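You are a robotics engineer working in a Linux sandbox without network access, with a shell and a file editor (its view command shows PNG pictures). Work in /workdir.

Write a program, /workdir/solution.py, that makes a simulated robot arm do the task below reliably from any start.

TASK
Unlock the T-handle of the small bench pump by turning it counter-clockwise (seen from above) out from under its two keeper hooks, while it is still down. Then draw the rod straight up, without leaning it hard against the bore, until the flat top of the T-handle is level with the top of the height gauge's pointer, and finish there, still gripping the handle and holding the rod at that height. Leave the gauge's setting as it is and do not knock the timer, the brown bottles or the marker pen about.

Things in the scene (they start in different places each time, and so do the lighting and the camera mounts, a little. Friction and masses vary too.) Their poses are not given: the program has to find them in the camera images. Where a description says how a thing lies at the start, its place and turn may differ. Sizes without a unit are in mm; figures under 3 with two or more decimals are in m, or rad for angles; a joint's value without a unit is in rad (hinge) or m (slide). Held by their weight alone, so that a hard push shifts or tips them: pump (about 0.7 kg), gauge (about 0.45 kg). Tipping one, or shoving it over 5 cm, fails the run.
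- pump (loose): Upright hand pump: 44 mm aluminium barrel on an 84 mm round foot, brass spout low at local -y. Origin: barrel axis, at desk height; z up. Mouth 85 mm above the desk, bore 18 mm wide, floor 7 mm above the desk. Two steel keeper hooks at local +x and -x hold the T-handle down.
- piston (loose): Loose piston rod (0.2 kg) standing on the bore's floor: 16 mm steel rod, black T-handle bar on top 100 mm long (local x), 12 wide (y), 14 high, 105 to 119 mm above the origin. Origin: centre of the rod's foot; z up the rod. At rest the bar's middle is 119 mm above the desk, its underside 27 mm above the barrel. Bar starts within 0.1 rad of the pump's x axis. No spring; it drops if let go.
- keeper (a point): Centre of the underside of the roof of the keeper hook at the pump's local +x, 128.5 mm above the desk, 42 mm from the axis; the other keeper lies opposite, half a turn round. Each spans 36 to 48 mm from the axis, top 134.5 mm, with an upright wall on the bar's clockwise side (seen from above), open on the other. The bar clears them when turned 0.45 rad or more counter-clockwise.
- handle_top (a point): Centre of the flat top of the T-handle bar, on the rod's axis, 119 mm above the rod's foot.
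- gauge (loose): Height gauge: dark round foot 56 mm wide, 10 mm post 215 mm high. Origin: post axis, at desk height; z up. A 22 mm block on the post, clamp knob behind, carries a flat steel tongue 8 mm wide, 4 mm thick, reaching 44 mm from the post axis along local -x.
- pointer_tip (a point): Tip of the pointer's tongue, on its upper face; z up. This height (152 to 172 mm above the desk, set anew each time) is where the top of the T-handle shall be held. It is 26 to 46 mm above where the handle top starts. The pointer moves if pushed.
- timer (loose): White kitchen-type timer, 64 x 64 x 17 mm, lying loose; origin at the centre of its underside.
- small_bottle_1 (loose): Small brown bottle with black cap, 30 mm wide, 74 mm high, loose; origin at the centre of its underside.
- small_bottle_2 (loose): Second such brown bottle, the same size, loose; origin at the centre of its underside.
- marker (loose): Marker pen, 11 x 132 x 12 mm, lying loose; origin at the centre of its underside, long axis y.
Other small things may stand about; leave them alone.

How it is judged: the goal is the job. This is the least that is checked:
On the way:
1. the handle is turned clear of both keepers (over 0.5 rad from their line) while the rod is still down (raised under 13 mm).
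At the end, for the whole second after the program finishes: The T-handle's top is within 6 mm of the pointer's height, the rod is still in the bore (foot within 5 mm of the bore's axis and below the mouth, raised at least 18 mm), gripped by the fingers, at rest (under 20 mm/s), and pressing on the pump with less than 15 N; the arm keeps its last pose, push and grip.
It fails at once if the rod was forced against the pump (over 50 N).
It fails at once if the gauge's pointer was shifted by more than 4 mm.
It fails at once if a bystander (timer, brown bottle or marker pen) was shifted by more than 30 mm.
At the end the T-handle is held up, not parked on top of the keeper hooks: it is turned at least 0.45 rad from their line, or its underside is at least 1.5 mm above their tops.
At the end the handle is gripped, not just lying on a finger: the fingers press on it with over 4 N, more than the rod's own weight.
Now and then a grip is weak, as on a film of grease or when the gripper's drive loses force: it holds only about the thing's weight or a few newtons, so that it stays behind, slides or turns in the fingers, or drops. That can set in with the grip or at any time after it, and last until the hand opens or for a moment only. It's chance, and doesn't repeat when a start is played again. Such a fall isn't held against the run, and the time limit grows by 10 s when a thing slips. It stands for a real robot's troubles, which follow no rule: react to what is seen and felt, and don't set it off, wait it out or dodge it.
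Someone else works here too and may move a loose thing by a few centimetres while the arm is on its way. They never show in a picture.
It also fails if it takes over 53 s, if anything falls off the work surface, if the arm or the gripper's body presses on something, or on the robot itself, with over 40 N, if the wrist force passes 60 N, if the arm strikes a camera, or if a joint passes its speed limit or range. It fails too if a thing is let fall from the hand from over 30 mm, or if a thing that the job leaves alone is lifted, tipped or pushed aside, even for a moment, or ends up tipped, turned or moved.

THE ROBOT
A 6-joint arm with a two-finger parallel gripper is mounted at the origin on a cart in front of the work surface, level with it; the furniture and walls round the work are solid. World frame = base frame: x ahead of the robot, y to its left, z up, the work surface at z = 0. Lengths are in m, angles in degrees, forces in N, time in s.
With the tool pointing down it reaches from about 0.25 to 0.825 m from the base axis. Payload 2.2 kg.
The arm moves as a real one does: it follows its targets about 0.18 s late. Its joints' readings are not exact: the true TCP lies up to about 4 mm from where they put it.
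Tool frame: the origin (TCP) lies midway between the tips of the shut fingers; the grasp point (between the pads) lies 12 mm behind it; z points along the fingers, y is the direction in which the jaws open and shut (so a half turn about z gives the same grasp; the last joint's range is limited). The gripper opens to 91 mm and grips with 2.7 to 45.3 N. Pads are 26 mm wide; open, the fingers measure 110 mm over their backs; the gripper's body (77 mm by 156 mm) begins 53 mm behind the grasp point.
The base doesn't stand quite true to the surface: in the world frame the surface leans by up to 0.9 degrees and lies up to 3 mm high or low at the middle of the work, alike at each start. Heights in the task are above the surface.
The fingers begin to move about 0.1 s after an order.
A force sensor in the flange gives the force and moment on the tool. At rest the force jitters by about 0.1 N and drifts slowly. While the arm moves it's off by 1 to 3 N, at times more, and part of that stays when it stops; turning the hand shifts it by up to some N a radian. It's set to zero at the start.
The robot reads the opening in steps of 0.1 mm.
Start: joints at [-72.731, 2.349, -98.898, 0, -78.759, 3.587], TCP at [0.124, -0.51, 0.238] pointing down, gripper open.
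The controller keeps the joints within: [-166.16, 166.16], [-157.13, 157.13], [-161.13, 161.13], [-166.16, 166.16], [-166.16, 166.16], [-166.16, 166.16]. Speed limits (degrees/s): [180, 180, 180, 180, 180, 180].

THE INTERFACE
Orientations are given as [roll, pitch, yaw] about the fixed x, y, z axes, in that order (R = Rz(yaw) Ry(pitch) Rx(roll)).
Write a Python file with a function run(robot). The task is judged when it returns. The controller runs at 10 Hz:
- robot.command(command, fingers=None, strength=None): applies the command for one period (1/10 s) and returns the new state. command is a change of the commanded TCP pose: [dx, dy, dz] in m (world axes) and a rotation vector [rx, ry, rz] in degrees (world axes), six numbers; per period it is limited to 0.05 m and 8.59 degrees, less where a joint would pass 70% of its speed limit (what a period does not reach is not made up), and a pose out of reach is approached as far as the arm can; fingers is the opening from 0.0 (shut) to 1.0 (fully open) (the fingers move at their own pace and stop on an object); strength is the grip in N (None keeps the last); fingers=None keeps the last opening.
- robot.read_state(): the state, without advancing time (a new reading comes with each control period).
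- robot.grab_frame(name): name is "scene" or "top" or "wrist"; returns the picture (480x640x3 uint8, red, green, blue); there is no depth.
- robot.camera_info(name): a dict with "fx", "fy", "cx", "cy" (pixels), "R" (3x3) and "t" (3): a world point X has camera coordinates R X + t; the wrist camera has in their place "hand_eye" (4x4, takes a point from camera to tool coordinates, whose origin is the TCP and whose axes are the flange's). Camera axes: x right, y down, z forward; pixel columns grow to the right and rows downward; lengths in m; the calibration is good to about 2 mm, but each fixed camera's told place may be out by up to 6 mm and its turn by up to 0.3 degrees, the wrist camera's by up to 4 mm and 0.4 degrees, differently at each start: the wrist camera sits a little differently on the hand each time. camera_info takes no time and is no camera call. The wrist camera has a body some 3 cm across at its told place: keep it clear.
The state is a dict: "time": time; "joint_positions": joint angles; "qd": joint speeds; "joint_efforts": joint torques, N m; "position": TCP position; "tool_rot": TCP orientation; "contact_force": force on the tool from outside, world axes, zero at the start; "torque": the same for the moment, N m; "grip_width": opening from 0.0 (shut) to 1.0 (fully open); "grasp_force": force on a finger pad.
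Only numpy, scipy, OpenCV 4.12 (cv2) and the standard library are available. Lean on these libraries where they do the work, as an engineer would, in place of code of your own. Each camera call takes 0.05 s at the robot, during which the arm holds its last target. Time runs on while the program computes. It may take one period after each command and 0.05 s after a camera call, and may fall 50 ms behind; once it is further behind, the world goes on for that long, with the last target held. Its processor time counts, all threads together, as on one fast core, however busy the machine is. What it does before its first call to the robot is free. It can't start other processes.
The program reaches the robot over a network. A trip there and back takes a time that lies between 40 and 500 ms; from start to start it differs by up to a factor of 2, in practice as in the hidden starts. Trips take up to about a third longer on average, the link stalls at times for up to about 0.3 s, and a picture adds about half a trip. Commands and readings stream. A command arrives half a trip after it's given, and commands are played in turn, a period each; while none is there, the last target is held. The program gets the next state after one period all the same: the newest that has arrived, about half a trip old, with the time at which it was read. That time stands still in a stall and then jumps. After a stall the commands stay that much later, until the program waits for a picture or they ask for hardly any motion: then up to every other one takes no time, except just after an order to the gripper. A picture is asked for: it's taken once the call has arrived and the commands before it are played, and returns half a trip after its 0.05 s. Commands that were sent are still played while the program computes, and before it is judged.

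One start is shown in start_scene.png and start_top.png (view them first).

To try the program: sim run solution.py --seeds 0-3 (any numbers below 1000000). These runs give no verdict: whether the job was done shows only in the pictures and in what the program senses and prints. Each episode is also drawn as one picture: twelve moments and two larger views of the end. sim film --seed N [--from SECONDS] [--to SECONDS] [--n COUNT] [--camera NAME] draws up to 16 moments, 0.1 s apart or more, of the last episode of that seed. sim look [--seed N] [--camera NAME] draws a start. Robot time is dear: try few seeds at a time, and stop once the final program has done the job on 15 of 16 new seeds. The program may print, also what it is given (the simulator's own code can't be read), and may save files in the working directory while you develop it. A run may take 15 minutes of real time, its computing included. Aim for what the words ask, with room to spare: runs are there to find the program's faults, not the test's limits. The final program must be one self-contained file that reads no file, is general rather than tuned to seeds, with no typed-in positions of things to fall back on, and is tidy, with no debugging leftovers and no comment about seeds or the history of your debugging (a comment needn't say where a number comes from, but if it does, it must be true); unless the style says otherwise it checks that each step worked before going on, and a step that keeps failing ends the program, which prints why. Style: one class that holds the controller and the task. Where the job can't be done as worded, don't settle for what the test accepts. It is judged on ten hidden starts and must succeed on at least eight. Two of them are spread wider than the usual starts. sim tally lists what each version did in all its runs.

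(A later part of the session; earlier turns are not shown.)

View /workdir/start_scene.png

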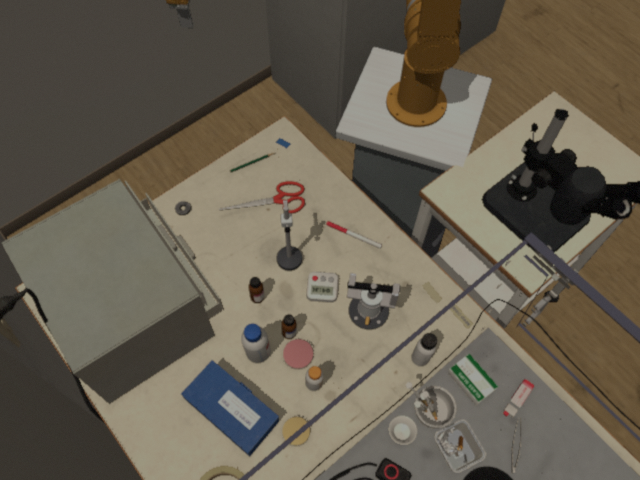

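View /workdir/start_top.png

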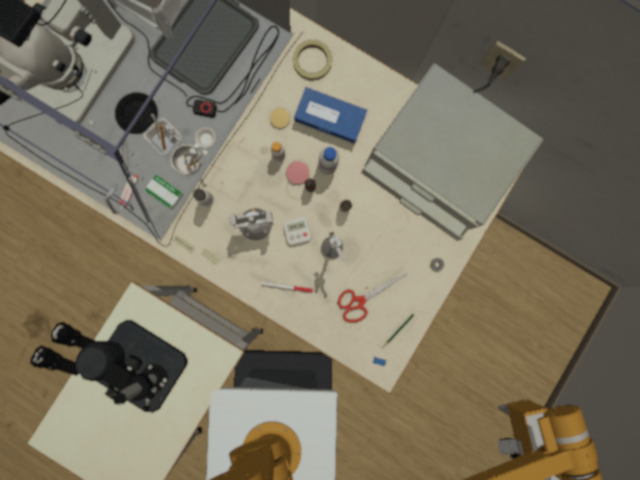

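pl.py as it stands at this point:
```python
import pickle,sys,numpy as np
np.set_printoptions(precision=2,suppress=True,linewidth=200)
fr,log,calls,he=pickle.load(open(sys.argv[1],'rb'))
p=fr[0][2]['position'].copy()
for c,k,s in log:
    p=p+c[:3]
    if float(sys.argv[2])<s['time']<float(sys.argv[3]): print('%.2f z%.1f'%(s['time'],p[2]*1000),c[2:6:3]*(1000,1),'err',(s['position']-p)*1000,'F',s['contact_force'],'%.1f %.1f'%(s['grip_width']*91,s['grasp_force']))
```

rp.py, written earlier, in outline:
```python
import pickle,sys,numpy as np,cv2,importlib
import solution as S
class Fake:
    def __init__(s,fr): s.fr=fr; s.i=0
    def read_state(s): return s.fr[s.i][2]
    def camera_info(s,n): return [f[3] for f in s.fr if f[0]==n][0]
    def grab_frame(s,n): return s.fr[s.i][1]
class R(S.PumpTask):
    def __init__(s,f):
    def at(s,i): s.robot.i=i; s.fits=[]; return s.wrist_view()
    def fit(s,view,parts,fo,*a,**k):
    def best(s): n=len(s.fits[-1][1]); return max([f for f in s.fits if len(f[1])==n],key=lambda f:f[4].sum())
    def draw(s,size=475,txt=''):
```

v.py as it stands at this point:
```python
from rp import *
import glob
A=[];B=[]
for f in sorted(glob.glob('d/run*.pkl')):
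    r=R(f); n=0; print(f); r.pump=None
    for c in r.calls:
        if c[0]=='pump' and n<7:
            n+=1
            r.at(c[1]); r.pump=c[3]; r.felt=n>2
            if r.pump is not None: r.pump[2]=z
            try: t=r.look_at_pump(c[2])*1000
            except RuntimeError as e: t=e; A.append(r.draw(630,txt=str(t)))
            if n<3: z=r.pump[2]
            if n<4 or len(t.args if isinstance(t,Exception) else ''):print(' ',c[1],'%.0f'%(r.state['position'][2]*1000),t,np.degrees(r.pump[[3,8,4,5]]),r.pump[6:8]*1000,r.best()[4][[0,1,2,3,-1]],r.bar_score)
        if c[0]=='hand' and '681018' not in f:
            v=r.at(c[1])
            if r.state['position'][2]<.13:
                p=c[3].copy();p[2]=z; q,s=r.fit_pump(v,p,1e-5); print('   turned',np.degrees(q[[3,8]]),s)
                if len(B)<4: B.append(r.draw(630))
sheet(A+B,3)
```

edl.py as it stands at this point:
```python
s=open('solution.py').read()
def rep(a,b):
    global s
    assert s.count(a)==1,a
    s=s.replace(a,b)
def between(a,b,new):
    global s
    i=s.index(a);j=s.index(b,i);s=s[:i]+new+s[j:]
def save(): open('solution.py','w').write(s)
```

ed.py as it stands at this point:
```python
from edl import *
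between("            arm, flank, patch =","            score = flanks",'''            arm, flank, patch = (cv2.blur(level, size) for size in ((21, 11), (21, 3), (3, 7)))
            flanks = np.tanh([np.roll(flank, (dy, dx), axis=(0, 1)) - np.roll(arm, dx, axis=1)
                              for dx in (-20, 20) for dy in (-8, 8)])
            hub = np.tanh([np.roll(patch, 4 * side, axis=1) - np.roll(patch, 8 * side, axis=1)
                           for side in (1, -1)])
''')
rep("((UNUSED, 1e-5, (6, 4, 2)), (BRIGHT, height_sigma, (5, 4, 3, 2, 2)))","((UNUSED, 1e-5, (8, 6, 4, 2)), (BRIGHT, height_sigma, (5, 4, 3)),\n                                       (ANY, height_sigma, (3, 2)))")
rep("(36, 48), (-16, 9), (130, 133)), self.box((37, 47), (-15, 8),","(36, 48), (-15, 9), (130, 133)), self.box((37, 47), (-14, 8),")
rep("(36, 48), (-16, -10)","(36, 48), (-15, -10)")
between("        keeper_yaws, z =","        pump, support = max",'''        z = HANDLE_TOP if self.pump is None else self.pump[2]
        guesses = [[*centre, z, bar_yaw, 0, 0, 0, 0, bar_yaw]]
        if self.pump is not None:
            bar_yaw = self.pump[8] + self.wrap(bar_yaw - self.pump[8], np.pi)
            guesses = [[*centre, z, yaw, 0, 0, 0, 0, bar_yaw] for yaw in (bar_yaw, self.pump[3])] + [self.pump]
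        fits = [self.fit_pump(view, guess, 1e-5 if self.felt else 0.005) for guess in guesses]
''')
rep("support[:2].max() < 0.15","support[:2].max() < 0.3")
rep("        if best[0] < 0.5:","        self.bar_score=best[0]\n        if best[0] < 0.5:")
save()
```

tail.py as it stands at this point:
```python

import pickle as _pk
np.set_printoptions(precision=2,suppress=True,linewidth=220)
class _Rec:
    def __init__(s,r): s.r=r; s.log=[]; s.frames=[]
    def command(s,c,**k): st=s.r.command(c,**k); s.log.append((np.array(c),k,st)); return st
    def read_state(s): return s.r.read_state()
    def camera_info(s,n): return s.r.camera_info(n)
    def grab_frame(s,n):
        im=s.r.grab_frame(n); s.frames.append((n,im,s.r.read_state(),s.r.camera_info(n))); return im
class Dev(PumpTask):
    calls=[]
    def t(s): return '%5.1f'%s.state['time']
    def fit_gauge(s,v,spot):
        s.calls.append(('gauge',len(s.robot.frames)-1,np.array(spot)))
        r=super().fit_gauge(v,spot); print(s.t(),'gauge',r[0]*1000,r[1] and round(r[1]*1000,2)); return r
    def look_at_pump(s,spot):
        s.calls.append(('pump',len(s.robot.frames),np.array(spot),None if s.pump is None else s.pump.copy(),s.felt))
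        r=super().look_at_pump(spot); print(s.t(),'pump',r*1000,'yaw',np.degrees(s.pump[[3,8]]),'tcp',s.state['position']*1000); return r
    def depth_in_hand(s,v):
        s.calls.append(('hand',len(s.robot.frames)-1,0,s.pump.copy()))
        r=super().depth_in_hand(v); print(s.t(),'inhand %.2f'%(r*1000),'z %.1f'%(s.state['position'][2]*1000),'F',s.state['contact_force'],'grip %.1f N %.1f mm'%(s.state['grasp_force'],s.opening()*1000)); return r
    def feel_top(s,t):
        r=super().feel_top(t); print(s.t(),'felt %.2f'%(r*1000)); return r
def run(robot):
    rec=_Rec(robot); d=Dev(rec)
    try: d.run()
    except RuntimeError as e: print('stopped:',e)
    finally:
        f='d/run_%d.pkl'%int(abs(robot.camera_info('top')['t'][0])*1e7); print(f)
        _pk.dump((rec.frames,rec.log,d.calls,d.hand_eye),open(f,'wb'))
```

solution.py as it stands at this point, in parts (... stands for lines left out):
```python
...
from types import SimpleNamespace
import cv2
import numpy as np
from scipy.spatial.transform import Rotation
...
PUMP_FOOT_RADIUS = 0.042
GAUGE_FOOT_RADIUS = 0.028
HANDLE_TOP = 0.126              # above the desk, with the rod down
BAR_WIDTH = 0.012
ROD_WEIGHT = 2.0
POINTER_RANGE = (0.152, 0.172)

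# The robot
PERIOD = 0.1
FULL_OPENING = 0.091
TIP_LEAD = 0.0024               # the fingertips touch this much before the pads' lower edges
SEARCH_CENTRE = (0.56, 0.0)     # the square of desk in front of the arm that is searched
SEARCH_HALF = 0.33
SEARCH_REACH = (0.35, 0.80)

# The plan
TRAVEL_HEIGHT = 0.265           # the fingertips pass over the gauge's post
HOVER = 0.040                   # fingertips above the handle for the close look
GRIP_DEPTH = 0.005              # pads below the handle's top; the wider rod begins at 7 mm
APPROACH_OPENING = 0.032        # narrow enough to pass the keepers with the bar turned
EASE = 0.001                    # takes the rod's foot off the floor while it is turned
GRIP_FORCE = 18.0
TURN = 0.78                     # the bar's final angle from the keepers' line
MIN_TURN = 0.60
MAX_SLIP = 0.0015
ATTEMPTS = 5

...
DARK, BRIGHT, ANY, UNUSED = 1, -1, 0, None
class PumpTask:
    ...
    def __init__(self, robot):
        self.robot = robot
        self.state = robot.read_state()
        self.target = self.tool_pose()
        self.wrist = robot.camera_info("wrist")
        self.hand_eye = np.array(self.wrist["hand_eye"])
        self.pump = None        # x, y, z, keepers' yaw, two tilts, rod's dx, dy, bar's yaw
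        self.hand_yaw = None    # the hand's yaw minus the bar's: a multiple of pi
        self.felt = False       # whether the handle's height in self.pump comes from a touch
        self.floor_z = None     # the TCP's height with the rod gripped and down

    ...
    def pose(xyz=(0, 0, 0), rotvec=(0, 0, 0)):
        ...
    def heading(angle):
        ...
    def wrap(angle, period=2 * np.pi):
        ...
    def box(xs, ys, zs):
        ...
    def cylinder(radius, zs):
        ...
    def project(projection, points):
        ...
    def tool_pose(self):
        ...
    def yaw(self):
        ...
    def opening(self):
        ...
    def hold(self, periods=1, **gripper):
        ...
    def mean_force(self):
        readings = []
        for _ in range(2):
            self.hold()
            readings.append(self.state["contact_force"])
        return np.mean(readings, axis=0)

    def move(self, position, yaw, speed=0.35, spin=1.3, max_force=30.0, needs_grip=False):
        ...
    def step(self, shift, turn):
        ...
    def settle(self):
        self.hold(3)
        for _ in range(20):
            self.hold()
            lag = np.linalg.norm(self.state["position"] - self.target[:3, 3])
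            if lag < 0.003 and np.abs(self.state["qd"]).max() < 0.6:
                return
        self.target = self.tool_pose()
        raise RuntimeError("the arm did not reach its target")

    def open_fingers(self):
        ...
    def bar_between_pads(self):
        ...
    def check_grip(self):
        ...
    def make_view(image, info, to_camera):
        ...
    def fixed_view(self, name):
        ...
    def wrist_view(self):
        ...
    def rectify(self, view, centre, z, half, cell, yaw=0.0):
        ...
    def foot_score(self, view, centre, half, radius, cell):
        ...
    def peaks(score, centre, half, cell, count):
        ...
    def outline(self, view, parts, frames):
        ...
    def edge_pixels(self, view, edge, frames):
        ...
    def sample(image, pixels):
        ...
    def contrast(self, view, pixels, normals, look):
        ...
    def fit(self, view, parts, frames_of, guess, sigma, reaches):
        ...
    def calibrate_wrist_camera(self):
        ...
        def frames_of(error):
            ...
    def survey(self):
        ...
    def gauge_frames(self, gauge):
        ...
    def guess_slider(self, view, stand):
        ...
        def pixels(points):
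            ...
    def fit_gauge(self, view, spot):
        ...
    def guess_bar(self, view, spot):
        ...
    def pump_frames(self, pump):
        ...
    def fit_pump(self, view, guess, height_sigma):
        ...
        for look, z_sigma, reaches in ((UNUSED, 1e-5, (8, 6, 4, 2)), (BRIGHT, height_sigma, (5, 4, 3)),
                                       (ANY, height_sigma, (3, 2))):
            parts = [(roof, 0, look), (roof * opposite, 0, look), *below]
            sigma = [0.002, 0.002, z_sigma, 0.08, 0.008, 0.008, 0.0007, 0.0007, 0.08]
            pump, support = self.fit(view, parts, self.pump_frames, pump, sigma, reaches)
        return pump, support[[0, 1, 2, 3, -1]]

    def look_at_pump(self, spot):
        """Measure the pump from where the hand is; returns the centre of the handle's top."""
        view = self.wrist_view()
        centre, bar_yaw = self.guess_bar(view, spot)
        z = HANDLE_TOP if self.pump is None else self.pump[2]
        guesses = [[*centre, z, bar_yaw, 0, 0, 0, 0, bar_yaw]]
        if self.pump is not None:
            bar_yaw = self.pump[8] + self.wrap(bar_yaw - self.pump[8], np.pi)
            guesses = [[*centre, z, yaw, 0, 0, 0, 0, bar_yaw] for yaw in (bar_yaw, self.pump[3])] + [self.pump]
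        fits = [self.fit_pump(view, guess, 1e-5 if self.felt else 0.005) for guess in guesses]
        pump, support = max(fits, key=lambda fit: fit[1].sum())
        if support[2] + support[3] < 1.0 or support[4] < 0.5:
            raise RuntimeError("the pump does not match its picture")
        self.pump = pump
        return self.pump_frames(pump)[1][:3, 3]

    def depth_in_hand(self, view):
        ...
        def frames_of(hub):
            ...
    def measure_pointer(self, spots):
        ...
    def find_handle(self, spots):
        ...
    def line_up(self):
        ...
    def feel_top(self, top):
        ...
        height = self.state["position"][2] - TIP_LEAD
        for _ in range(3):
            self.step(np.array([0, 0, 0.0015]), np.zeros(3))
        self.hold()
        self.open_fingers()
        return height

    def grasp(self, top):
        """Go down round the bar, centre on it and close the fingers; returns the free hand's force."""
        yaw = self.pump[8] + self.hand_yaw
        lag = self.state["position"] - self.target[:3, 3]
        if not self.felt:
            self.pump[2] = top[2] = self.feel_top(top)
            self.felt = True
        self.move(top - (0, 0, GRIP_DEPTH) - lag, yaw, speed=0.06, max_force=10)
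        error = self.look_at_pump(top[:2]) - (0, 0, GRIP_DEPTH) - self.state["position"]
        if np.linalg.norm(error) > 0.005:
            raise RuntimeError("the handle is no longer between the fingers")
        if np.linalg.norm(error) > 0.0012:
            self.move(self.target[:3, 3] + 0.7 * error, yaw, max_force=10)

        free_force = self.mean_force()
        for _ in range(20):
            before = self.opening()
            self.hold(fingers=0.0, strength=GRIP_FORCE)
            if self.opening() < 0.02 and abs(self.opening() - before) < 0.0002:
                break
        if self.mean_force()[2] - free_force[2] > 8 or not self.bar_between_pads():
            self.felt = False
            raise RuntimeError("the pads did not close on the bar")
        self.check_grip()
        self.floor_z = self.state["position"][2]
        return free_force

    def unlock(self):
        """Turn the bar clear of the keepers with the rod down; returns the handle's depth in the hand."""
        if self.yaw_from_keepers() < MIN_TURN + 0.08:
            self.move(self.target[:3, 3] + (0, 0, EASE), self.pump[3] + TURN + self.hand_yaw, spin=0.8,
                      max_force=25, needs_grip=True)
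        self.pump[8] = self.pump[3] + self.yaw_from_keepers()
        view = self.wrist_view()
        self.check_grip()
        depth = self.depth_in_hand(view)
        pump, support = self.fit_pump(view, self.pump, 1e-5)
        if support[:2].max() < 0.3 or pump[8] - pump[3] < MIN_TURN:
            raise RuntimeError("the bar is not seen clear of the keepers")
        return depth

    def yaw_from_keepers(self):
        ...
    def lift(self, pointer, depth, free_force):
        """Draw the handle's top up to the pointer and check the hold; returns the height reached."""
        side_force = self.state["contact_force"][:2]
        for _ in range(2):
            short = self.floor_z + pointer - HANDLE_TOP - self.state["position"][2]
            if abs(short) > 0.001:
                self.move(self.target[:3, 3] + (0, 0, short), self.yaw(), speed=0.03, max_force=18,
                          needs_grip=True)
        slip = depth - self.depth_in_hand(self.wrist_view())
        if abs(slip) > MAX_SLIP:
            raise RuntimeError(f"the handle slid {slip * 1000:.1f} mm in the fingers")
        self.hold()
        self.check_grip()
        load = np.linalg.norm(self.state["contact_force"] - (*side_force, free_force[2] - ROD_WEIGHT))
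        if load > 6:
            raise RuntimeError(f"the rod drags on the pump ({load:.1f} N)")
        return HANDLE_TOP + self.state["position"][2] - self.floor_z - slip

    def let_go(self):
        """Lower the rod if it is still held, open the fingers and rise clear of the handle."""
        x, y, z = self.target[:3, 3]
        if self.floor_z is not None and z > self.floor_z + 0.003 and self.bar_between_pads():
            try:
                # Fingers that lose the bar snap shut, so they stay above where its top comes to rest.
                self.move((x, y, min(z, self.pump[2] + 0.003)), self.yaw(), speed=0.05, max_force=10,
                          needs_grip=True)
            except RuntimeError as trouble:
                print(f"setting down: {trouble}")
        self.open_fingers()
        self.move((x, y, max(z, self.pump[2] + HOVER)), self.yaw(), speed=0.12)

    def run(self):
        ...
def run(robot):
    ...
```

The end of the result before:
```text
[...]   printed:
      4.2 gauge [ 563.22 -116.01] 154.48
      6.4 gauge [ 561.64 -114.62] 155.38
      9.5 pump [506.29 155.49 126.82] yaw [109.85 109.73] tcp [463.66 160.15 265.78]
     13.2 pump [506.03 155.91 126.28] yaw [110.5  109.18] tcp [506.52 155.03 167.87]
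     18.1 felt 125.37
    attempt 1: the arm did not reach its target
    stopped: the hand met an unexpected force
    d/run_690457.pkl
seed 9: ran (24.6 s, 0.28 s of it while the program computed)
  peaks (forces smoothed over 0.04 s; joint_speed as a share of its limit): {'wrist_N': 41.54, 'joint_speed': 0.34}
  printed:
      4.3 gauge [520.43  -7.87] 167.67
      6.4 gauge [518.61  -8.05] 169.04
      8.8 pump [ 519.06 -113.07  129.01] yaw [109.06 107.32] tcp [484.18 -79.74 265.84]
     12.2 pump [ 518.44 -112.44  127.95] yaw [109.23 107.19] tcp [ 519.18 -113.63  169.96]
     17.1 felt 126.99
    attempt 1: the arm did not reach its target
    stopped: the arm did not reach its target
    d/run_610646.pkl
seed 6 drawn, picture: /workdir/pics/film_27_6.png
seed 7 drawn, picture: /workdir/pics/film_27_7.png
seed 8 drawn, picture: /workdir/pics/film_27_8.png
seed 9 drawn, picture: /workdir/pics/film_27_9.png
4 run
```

```bash
cd /workdir; python3 pl.py d/run_610646.pkl 12.2 19.2; python3 pl.py d/run_903359.pkl 17 20.2
```

```text
12.36 z169.0 [0. 0.] err [ 0.08 -0.55  0.87] F [-0.25 -0.18 -0.07] 32.0 0.0
12.45 z168.2 [-0.85 -0.  ] err [ 0.09 -0.57  1.71] F [-0.19 -0.07 -0.33] 32.0 0.0
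12.56 z165.7 [-2.46 -0.01] err [ 0.13 -0.61  4.16] F [-0.02 -0.19 -0.46] 28.2 0.0
12.67 z161.9 [-3.83 -0.01] err [ 0.06 -0.66  7.76] F [-0.48 -0.1   0.05] 17.3 0.0
12.76 z157.0 [-4.83 -0.02] err [ 0.4  -0.79 11.64] F [-0.31 -0.46 -0.23] 7.3 0.0
12.86 z151.7 [-5.36 -0.02] err [ 0.44 -0.87 14.69] F [ 0.24 -0.31 -0.08] 0.9 0.0
12.96 z146.3 [-5.36 -0.02] err [ 0.41 -0.95 16.41] F [0.21 0.19 0.41] 0.5 0.0
13.07 z141.5 [-4.83 -0.02] err [ 0.33 -1.01 16.22] F [-0.37  0.71 -0.01] 0.5 0.0
13.16 z137.7 [-3.83 -0.01] err [ 0.25 -1.06 15.33] F [-0.65 -0.29  0.15] 0.5 0.0
13.26 z135.2 [-2.46 -0.01] err [ 0.14 -1.08 12.63] F [ 0.37 -0.8  -0.4 ] 0.5 0.0
13.37 z134.3 [-0.85 -0.  ] err [ 0.01 -1.07  8.41] F [-0.71 -0.17  0.02] 0.5 0.0
13.46 z134.3 [0. 0.] err [-0.09 -1.05  5.  ] F [-0.28  0.16 -0.4 ] 0.5 0.0
13.57 z134.3 [0. 0.] err [-0.15 -1.04  2.37] F [-0.13  0.06 -0.62] 0.5 0.0
13.66 z134.3 [0. 0.] err [-0.12 -1.05  1.37] F [-0.14  0.18 -0.64] 0.5 0.0
13.76 z134.3 [0. 0.] err [-0.03 -1.06  1.07] F [-0.06  0.04 -0.61] 0.5 0.0
13.85 z134.3 [0. 0.] err [ 0.01 -1.07  1.  ] F [ 0.08 -0.24 -0.56] 0.5 0.0
13.95 z134.3 [0. 0.] err [ 0.01 -1.06  0.96] F [-0.14 -0.14 -0.25] 0.5 0.0
14.06 z134.0 [-0.35  0.  ] err [ 0.01 -0.8   1.22] F [-0.07 -0.35 -0.31] 0.5 0.0
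14.17 z133.6 [-0.35  0.  ] err [-0.01 -0.79  1.54] F [-0.2  -0.29 -0.73] 0.5 0.0
14.26 z133.3 [-0.35  0.  ] err [-0.06 -0.79  1.79] F [-0.16 -0.12 -0.64] 0.5 0.0
14.37 z132.9 [-0.35  0.  ] err [-0.13 -0.77  1.85] F [ 0.01 -0.37 -0.67] 0.5 0.0
14.46 z132.6 [-0.35  0.  ] err [ 0.1  -0.5   1.89] F [ 0.15 -0.55 -0.21] 0.5 0.0
14.57 z132.2 [-0.35  0.  ] err [ 0.11 -0.28  1.86] F [ 0.08 -0.33 -0.05] 0.5 0.0
14.66 z131.9 [-0.35  0.  ] err [ 0.11 -0.21  1.89] F [-0.04 -0.75 -0.24] 0.5 0.0
14.77 z131.5 [-0.35  0.  ] err [ 0.11 -0.19  1.86] F [ 0.02 -0.42  0.17] 0.5 0.0
14.87 z131.2 [-0.35  0.  ] err [ 0.11 -0.19  1.86] F [-0.03 -0.08  0.09] 0.5 0.0
14.97 z130.8 [-0.35  0.  ] err [ 0.1  -0.19  1.87] F [ 0.08 -0.05  0.04] 0.5 0.0
15.06 z130.5 [-0.35  0.  ] err [ 0.1  -0.19  1.89] F [-0.14  0.49  0.05] 0.5 0.0
15.16 z130.1 [-0.35  0.  ] err [ 0.1  -0.19  1.89] F [ 0.11 -0.06  0.08] 0.5 0.0
15.26 z129.8 [-0.35  0.  ] err [ 0.1  -0.19  1.89] F [-0.29 -0.11  0.12] 0.5 0.0
15.36 z129.4 [-0.35  0.  ] err [ 0.1  -0.19  1.9 ] F [ 0.09  0.25 -0.05] 0.5 0.0
15.46 z129.1 [-0.35  0.  ] err [ 0.1  -0.19  1.89] F [ 0.02 -0.01 -0.42] 0.5 0.0
15.56 z128.7 [-0.35  0.  ] err [ 0.1  -0.19  1.9 ] F [ 0.1  -0.13  0.1 ] 0.5 0.0
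15.66 z128.4 [-0.35  0.  ] err [ 0.1  -0.19  1.9 ] F [ 0.22  0.17 -0.02] 0.5 0.0
15.77 z128.0 [-0.35  0.  ] err [ 0.1  -0.18  1.86] F [ 0.09 -0.08  0.1 ] 0.5 0.0
15.86 z127.7 [-0.35  0.  ] err [ 0.1  -0.19  1.9 ] F [0.31 0.14 0.02] 0.5 0.0
15.96 z127.3 [-0.35  0.  ] err [ 0.25 -0.22  2.09] F [0.48 0.14 1.52] 0.5 0.7
16.07 z127.0 [-0.35  0.  ] err [ 0.48 -0.26  2.4 ] F [-0.15 -0.2   3.03] 0.5 1.5
16.17 z128.5 [1.5 0. ] err [ 0.7  -0.31  0.87] F [-0.36 -0.    4.71] 0.5 2.5
16.26 z130.0 [1.5 0. ] err [ 0.84 -0.33 -0.66] F [-0.74 -0.06  6.67] 0.5 3.4
16.37 z131.5 [1.5 0. ] err [ 0.84 -0.33 -2.16] F [-0.69  0.05  6.93] 0.5 3.5
16.47 z131.5 [0. 0.] err [ 0.84 -0.33 -2.16] F [-0.72 -0.04  6.79] 0.5 3.5
16.56 z131.5 [0. 0.] err [ 0.84 -0.34 -2.16] F [-0.83  0.09  6.75] 0.5 3.5
16.66 z131.5 [0. 0.] err [ 0.84 -0.33 -2.16] F [-0.62 -0.04  6.93] 0.5 3.5
16.77 z131.5 [0. 0.] err [ 0.82 -0.33 -2.18] F [-0.86 -0.28  5.97] 4.1 3.0
16.86 z131.5 [0. 0.] err [-0.32 -0.34 -2.01] F [-5.63 -1.76 14.01] 13.3 7.0
16.97 z131.5 [0. 0.] err [-0.53 -0.89 -1.16] F [-7.59 -1.64 25.87] 25.0 12.9
17.07 z131.5 [0. 0.] err [-0.36 -0.89 -0.58] F [-6.82 -1.46 25.08] 31.0 12.3
17.17 z130.0 [-1.53  0.  ] err [-0.33 -0.98  1.01] F [-6.51 -1.35 25.12] 31.9 12.5
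17.27 z126.3 [-3.7  0. ] err [-0.28 -1.18  4.71] F [-6.78 -1.61 25.23] 31.9 12.5
17.37 z122.6 [-3.7  0. ] err [-0.24 -1.38  8.41] F [-6.5  -1.75 25.2 ] 31.9 12.5
17.46 z121.0 [-1.53  0.  ] err [-0.22 -1.46  9.94] F [-6.93 -1.78 25.52] 31.9 12.5
17.57 z121.0 [0. 0.] err [ 0.94 -1.61 10.01] F [-6.82 -1.08 27.53] 31.9 13.6
17.65 z121.0 [0. 0.] err [ 2.32 -1.83  9.98] F [-8.2  -0.55 36.18] 31.9 17.5
17.77 z121.0 [0. 0.] err [ 3.46 -2.    9.99] F [-8.28 -0.02 40.23] 31.9 19.2
17.87 z121.0 [0. 0.] err [ 3.85 -2.05 10.01] F [-8.78  0.29 40.29] 31.9 19.5
17.96 z121.0 [0. 0.] err [ 3.98 -2.07 10.02] F [-8.55  0.31 40.6 ] 31.9 19.6
18.06 z121.0 [0. 0.] err [ 4.03 -2.08 10.02] F [-8.75  0.34 40.75] 31.9 19.7
18.17 z121.0 [0. 0.] err [ 4.06 -2.08 10.02] F [-8.8   0.13 40.65] 31.9 19.7
18.27 z121.0 [0. 0.] err [ 4.06 -2.08 10.02] F [-8.41  0.27 40.81] 31.9 19.7
18.36 z121.0 [0. 0.] err [ 4.06 -2.08 10.02] F [-8.65  0.47 40.75] 31.9 19.7
18.47 z121.0 [0. 0.] err [ 4.07 -2.08 10.02] F [-8.63  0.49 40.96] 31.9 19.7
18.56 z121.0 [0. 0.] err [ 4.06 -2.08 10.02] F [-8.49  0.49 40.88] 31.9 19.7
18.67 z121.0 [0. 0.] err [ 4.06 -2.08 10.02] F [-8.56  0.41 40.44] 31.9 19.7
18.76 z121.0 [0. 0.] err [ 4.06 -2.08 10.02] F [-8.48  0.57 40.69] 31.9 19.7
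18.87 z121.0 [0. 0.] err [ 4.06 -2.08 10.02] F [-8.42  0.37 40.65] 31.9 19.7
18.96 z121.0 [0. 0.] err [ 4.06 -2.08 10.02] F [-8.53  0.32 41.09] 31.9 19.7
19.07 z121.0 [0. 0.] err [ 4.06 -2.08 10.02] F [-8.72  0.29 40.68] 31.9 19.7
19.17 z121.0 [0. 0.] err [ 4.06 -2.08 10.02] F [-8.48  0.3  40.63] 31.9 19.7
17.04 z131.8 [-0.35  0.  ] err [ 0.02 -0.57  1.75] F [ 0.34 -2.05 -0.05] 0.5 0.0
17.14 z131.5 [-0.35  0.  ] err [ 0.08 -0.41  1.76] F [ 0.37 -2.16  0.02] 0.5 0.0
17.24 z131.1 [-0.35  0.  ] err [ 0.09 -0.37  1.75] F [ 0.47 -1.61  0.2 ] 0.5 0.0
17.34 z130.8 [-0.35  0.  ] err [ 0.09 -0.37  1.75] F [ 0.21 -1.87  0.3 ] 0.5 0.0
17.44 z130.4 [-0.35  0.  ] err [ 0.09 -0.37  1.76] F [ 0.23 -2.05  0.11] 0.5 0.0
17.54 z130.1 [-0.35  0.  ] err [ 0.09 -0.36  1.75] F [ 0.48 -1.88  0.21] 0.5 0.0
17.64 z129.7 [-0.35  0.  ] err [ 0.09 -0.37  1.76] F [ 0.84 -1.61  0.28] 0.5 0.0
17.74 z129.4 [-0.35  0.  ] err [ 0.09 -0.36  1.75] F [ 0.41 -1.79 -0.04] 0.5 0.0
17.84 z129.0 [-0.35  0.  ] err [ 0.09 -0.37  1.76] F [ 0.46 -1.42 -0.03] 0.5 0.0
17.94 z128.7 [-0.35  0.  ] err [ 0.13 -0.39  1.83] F [ 0.19 -1.23  1.24] 0.5 0.4
18.04 z128.3 [-0.35  0.  ] err [ 0.32 -0.45  2.16] F [ 0.04 -1.89  2.35] 0.5 0.9
18.14 z128.0 [-0.35  0.  ] err [ 0.51 -0.52  2.48] F [ 0.04 -1.39  3.37] 0.5 1.6
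18.24 z129.5 [1.5 0. ] err [ 0.7  -0.58  0.95] F [-0.35 -1.73  5.32] 0.5 2.4
18.34 z131.0 [1.5 0. ] err [ 0.78 -0.61 -0.56] F [-0.26 -1.6   6.69] 0.5 3.0
18.44 z132.5 [1.5 0. ] err [ 0.78 -0.61 -2.06] F [-0.06 -1.72  6.29] 0.5 3.0
18.54 z132.5 [0. 0.] err [ 0.78 -0.62 -2.06] F [-0.12 -1.68  6.4 ] 0.5 3.0
18.64 z132.5 [0. 0.] err [ 0.78 -0.62 -2.06] F [-0.38 -1.64  6.22] 0.5 3.0
18.74 z132.5 [0. 0.] err [ 0.78 -0.61 -2.06] F [-0.4  -1.53  6.27] 0.6 3.0
18.84 z132.5 [0. 0.] err [ 0.67 -0.55 -2.31] F [ 1.32 -1.85  0.12] 8.1 0.0
18.94 z132.5 [0. 0.] err [ 0.03 -0.29 -2.29] F [-0.2  -2.2   0.27] 18.7 0.0
19.04 z132.5 [0. 0.] err [-0.43  0.05 -2.32] F [ 0.58 -2.31 -0.3 ] 29.0 0.0
19.14 z132.5 [0. 0.] err [-0.77  0.15 -2.32] F [ 0.65 -2.36 -0.46] 31.6 0.0
19.24 z130.9 [-1.54 -0.  ] err [-0.95  0.15 -0.77] F [ 0.71 -1.85 -0.01] 32.0 0.0
19.34 z127.2 [-3.73 -0.  ] err [-0.97 -0.    2.96] F [ 0.7  -1.52 -0.13] 32.0 0.0
19.44 z123.5 [-3.73 -0.  ] err [-0.91 -0.18  6.69] F [ 0.65 -1.89 -0.42] 32.0 0.0
19.53 z121.9 [-1.54 -0.  ] err [-0.88 -0.25  8.23] F [ 0.72 -1.6  -0.34] 32.0 0.0
19.64 z121.9 [0. 0.] err [ 1.24 -0.94  8.22] F [-0.67 -1.74  0.09] 32.0 0.0
19.74 z121.9 [0. 0.] err [ 1.54 -1.03  6.91] F [ 0.71 -1.44 -0.15] 32.0 0.0
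19.84 z121.9 [0. 0.] err [ 0.97 -0.85  4.98] F [ 0.52 -1.12 -0.1 ] 32.0 0.0
19.94 z121.9 [0. 0.] err [ 0.51 -0.7   3.19] F [-0.04 -1.69  0.08] 32.0 0.0
20.04 z121.9 [0. 0.] err [ 0.26 -0.62  2.07] F [ 0.41 -1.95  0.22] 32.0 0.0
```

```bash
cd /workdir; cat > v.py <<'E'
from rp import *
import glob
for f in sorted(glob.glob('d/run*.pkl')):
    r=R(f); r.pump=None; cs=[c for c in r.calls if c[0]=='pump'][:2]
    for c in cs: r.at(c[1]); t=r.look_at_pump(c[2])
    print(f,'top %.2f'%(t[2]*1000))
    L=[l[2] for l in r.log]
    for i in range(2,len(L)-3):
        if L[i]['grasp_force']>10 and L[i-1]['grasp_force']<10 and L[i]['grip_width']<.2:
            s=L[i+2]; print('    depth %.1f w %.1f F %.1f dFz %.1f'%((t[2]-L[i-1]['position'][2])*1000,s['grip_width']*91,s['grasp_force'],s['contact_force'][2]-L[i-2]['contact_force'][2]))
E
python3 v.py
```

```text
d/run_562514.pkl top 127.89
    depth 4.6 w 11.6 F 18.0 dFz -0.2
    depth 4.6 w 11.6 F 18.0 dFz 0.2
d/run_610646.pkl top 127.95
d/run_616984.pkl top 126.78
    depth 11.4 w 14.7 F 18.0 dFz -2.6
    depth 11.4 w 14.6 F 18.0 dFz -2.1
    depth 11.0 w 14.6 F 18.0 dFz -2.2
    depth 11.3 w 14.6 F 18.0 dFz -2.3
    depth 11.4 w 14.6 F 18.0 dFz -2.6
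d/run_645315.pkl top 126.94
    depth 6.7 w 11.8 F 27.3 dFz 5.7
    depth 7.2 w 12.1 F 35.1 dFz 6.3
    depth 7.2 w 12.2 F 33.8 dFz 6.1
    depth 6.3 w 11.9 F 18.7 dFz 3.1
d/run_653358.pkl top 126.65
    depth 6.7 w 11.8 F 34.9 dFz 8.1
    depth 5.1 w 11.8 F 18.0 dFz -0.5
    depth 5.9 w 11.8 F 19.7 dFz 2.7
    depth 5.7 w 11.8 F 18.4 dFz 1.4
d/run_681018.pkl top 127.94
    depth 4.2 w 11.6 F 18.0 dFz 0.1
    depth 6.4 w 11.8 F 18.4 dFz 0.4
    depth 8.3 w 12.1 F 32.0 dFz 10.0
d/run_690457.pkl top 126.28
d/run_903359.pkl top 128.92
    depth 6.2 w 11.8 F 18.3 dFz -0.1
d/run_950300.pkl top 126.98
    depth 6.0 w 11.8 F 18.0 dFz 0.4
```

```bash
cd /workdir; cat > ed.py <<'E'
from edl import *
rep("TIP_LEAD = 0.0024               # the fingertips touch this much before the pads' lower edges\n","")
rep("        self.felt = False       # whether the handle's height in self.pump comes from a touch\n","        self.depth = GRIP_DEPTH\n")
rep("GRIP_DEPTH = 0.005 ","GRIP_DEPTH = 0.0052")
rep("EASE = 0.001                    # takes the rod's foot off the floor while it is turned","EASE = 0.001                    # keeps the rod from being pressed on the bore's floor in the turn")
rep("def look_at_pump(self, spot):","def look_at_pump(self, spot, keep_height=False):")
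rep("1e-5 if self.felt else 0.005","1e-5 if keep_height else 0.005")
rep("lag < 0.003 and","lag < 0.005 and")
rep("        self.target = self.tool_pose()\n        raise","        raise")
between("    def feel_top","    def unlock",'''    def grasp(self, top):
        """Go down round the bar, centre on it and close the fingers; returns the free hand's force."""
        yaw = self.pump[8] + self.hand_yaw
        lag = self.state["position"] - self.target[:3, 3]
        self.move(top - (0, 0, self.depth) - lag, yaw, speed=0.06, max_force=10)
        error = self.look_at_pump(top[:2], keep_height=True) - (0, 0, self.depth) - self.state["position"]
        if np.linalg.norm(error) > 0.005:
            raise RuntimeError("the handle is no longer between the fingers")
        if np.linalg.norm(error) > 0.0015:
            self.move(self.target[:3, 3] + 0.7 * error, yaw, max_force=10)

        free_force = self.mean_force()
        for _ in range(20):
            before = self.opening()
            self.hold(fingers=0.0, strength=GRIP_FORCE)
            if self.opening() < 0.02 and abs(self.opening() - before) < 0.0002:
                break
        if self.mean_force()[2] - free_force[2] > 12 or not self.bar_between_pads():
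            self.depth += 0.001 if self.opening() < BAR_WIDTH / 2 else -0.001
            raise RuntimeError("the pads did not close on the bar")
        self.check_grip()
        self.floor_z = self.state["position"][2]
        return free_force

''')
between("        for _ in range(2):\n            short","        slip = depth",'''        goal = self.floor_z + pointer - HANDLE_TOP
        shortfall = goal - self.state["position"][2] - self.eased
        for _ in range(2):
            self.move(self.target[:3, 3] + (0, 0, shortfall), self.yaw(), speed=0.03, max_force=20,
                      needs_grip=True)
            shortfall = goal - self.state["position"][2]
            if abs(shortfall) < 0.0015:
                break
''')
rep('''        goal = self.floor_z + pointer - HANDLE_TOP
        shortfall = goal - self.state["position"][2] - self.eased
        for _ in range(2):
            self.move(self.target[:3, 3] + (0, 0, shortfall), self.yaw(), speed=0.03, max_force=20,
                      needs_grip=True)
            shortfall = goal - self.state["position"][2]
            if abs(shortfall) < 0.0015:
                break
''','''        goal = self.floor_z + pointer - HANDLE_TOP
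        for _ in range(3):
            self.move((*self.target[:2, 3], goal - self.lag[2]), self.yaw(), speed=0.03, max_force=20,
                      needs_grip=True)
            self.lag = self.state["position"] - self.target[:3, 3]
            if abs(self.state["position"][2] - goal) < 0.0015:
                break
        else:
            raise RuntimeError("the hand did not reach the pointer's height")
''')
rep('''        lag = self.state["position"] - self.target[:3, 3]
        self.move(top - (0, 0, self.depth) - lag,''','''        self.lag = self.state["position"] - self.target[:3, 3]
        self.move(top - (0, 0, self.depth) - self.lag,''')
rep("        self.depth = GRIP_DEPTH\n","        self.lag = np.zeros(3)  # how far the arm comes to rest from its target\n        self.depth = GRIP_DEPTH\n")
rep("self.yaw(), speed=0.12)","self.yaw(), speed=0.12, max_force=np.inf)")
save()
t=open('tail.py').read()
t=t.replace("def look_at_pump(s,spot):","def look_at_pump(s,spot,keep_height=False):").replace("super().look_at_pump(spot)","super().look_at_pump(spot,keep_height)").replace("s.felt))","keep_height))")
open('tail.py','w').write(t)
E
python3 ed.py
cat > g.py <<'E'
from rp import *
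import glob
A=[]
for f in sorted(glob.glob('d/run*.pkl')):
    r=R(f); print(f)
    for c in r.calls:
        if c[0]=='gauge':
            xy,h=r.fit_gauge(r.at(c[1]),c[2]); b=r.best()
            print('  ',h is not None,b[3][[0,1,2,6]]*1000,np.degrees(b[3][3:6]),b[4])
            A.append(r.draw(470,txt='%s %s %.1f'%(f[6:12],h is not None,b[3][6]*1000)))
sheet(A[:20],4)
E
python3 g.py
```

View /workdir/m.png

```text
d/run_562514.pkl
   True [563.39 -67.77   2.95 163.74] [ -0.55  -0.65 329.98] [0.68 0.57 0.   0.92 0.   0.91 0.42 0.64 0.97]
   True [561.95 -66.56   0.64 164.34] [ -0.5   -0.42 330.03] [0.64 0.57 0.   0.81 0.   0.98 0.31 0.93 0.93]
d/run_610646.pkl
   True [520.43  -7.87   1.63 167.67] [-0.28 -0.75 29.41] [0.57 0.71 0.   0.78 0.   0.85 1.   0.73 0.97]
   True [518.61  -8.05   0.5  169.04] [-0.29 -0.66 28.7 ] [0.62 0.77 0.   0.76 0.   0.88 1.   0.72 1.  ]
d/run_616984.pkl
   True [ 523.64 -126.61    0.02  153.27] [-0.46 -0.46 16.31] [0.62 0.64 0.   0.94 0.   1.   0.77 0.74 1.  ]
   True [ 522.81 -124.31   -0.05  152.91] [-0.13 -0.49 15.91] [0.62 0.77 0.   0.89 0.   0.92 1.   0.48 0.91]
d/run_645315.pkl
   True [ 535.98 -244.43    2.6   168.06] [ -0.7   -0.53 338.27] [0.65 0.69 0.   0.92 0.   0.55 1.   0.41 1.  ]
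   True [ 535.1  -242.41    0.69  168.31] [ -0.34  -0.43 337.9 ] [0.69 0.77 0.   0.95 0.   0.72 1.   0.81 1.  ]
d/run_653358.pkl
   True [472.49 140.44  -1.27 171.1 ] [ -0.37  -0.69 329.59] [0.57 1.   0.   1.   0.   0.59 0.   0.73 1.  ]
   True [470.57 141.61  -2.78 172.19] [ -0.26  -0.52 329.74] [0.64 0.98 0.   1.   0.   0.75 0.2  0.71 0.96]
d/run_681018.pkl
   True [539.87  90.     1.38 167.68] [ -0.61  -0.73 353.96] [0.68 0.72 0.   0.95 0.   1.   0.   0.84 0.86]
   True [537.98  91.02   0.03 168.37] [ -0.08  -0.37 354.93] [0.65 0.74 0.   0.7  0.   0.61 0.   0.88 0.98]
d/run_690457.pkl
   True [ 563.22 -116.01    1.38  154.48] [ -0.41  -0.55 351.87] [0.65 0.66 0.   0.89 0.   0.92 0.38 0.69 1.  ]
   True [ 561.64 -114.62    1.66  155.38] [ -0.4   -0.45 351.45] [0.54 0.74 0.   0.97 0.   0.71 1.   0.75 1.  ]
d/run_903359.pkl
   True [633.27  99.48   0.55 161.36] [-0.59 -0.61 22.43] [0.68 0.74 0.   1.   0.   0.8  0.5  0.8  1.  ]
   False [630.84 100.79   0.1  160.5 ] [-0.34 -0.33 22.27] [0.44 0.68 0.   0.92 0.   0.5  1.   0.78 1.  ]
   True [631.44 102.11  -0.65 159.84] [-0.34 -0.3  22.46] [0.57 0.74 0.   0.92 0.   0.9  1.   0.82 1.  ]
d/run_950300.pkl
   True [467.2  -72.77   0.48 172.23] [ -0.56  -0.55 349.12] [0.59 1.   0.   0.92 0.   1.   1.   0.8  1.  ]
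   False [465.97 -70.98   0.12 172.49] [ -0.12  -0.44 348.41] [0.43 0.93 0.   0.66 0.   0.63 1.   0.75 1.  ]
   True [466.3  -70.31  -0.15 171.9 ] [ -0.18  -0.5  348.44] [0.68 0.96 0.   0.82 0.   0.91 1.   0.81 1.  ]
```

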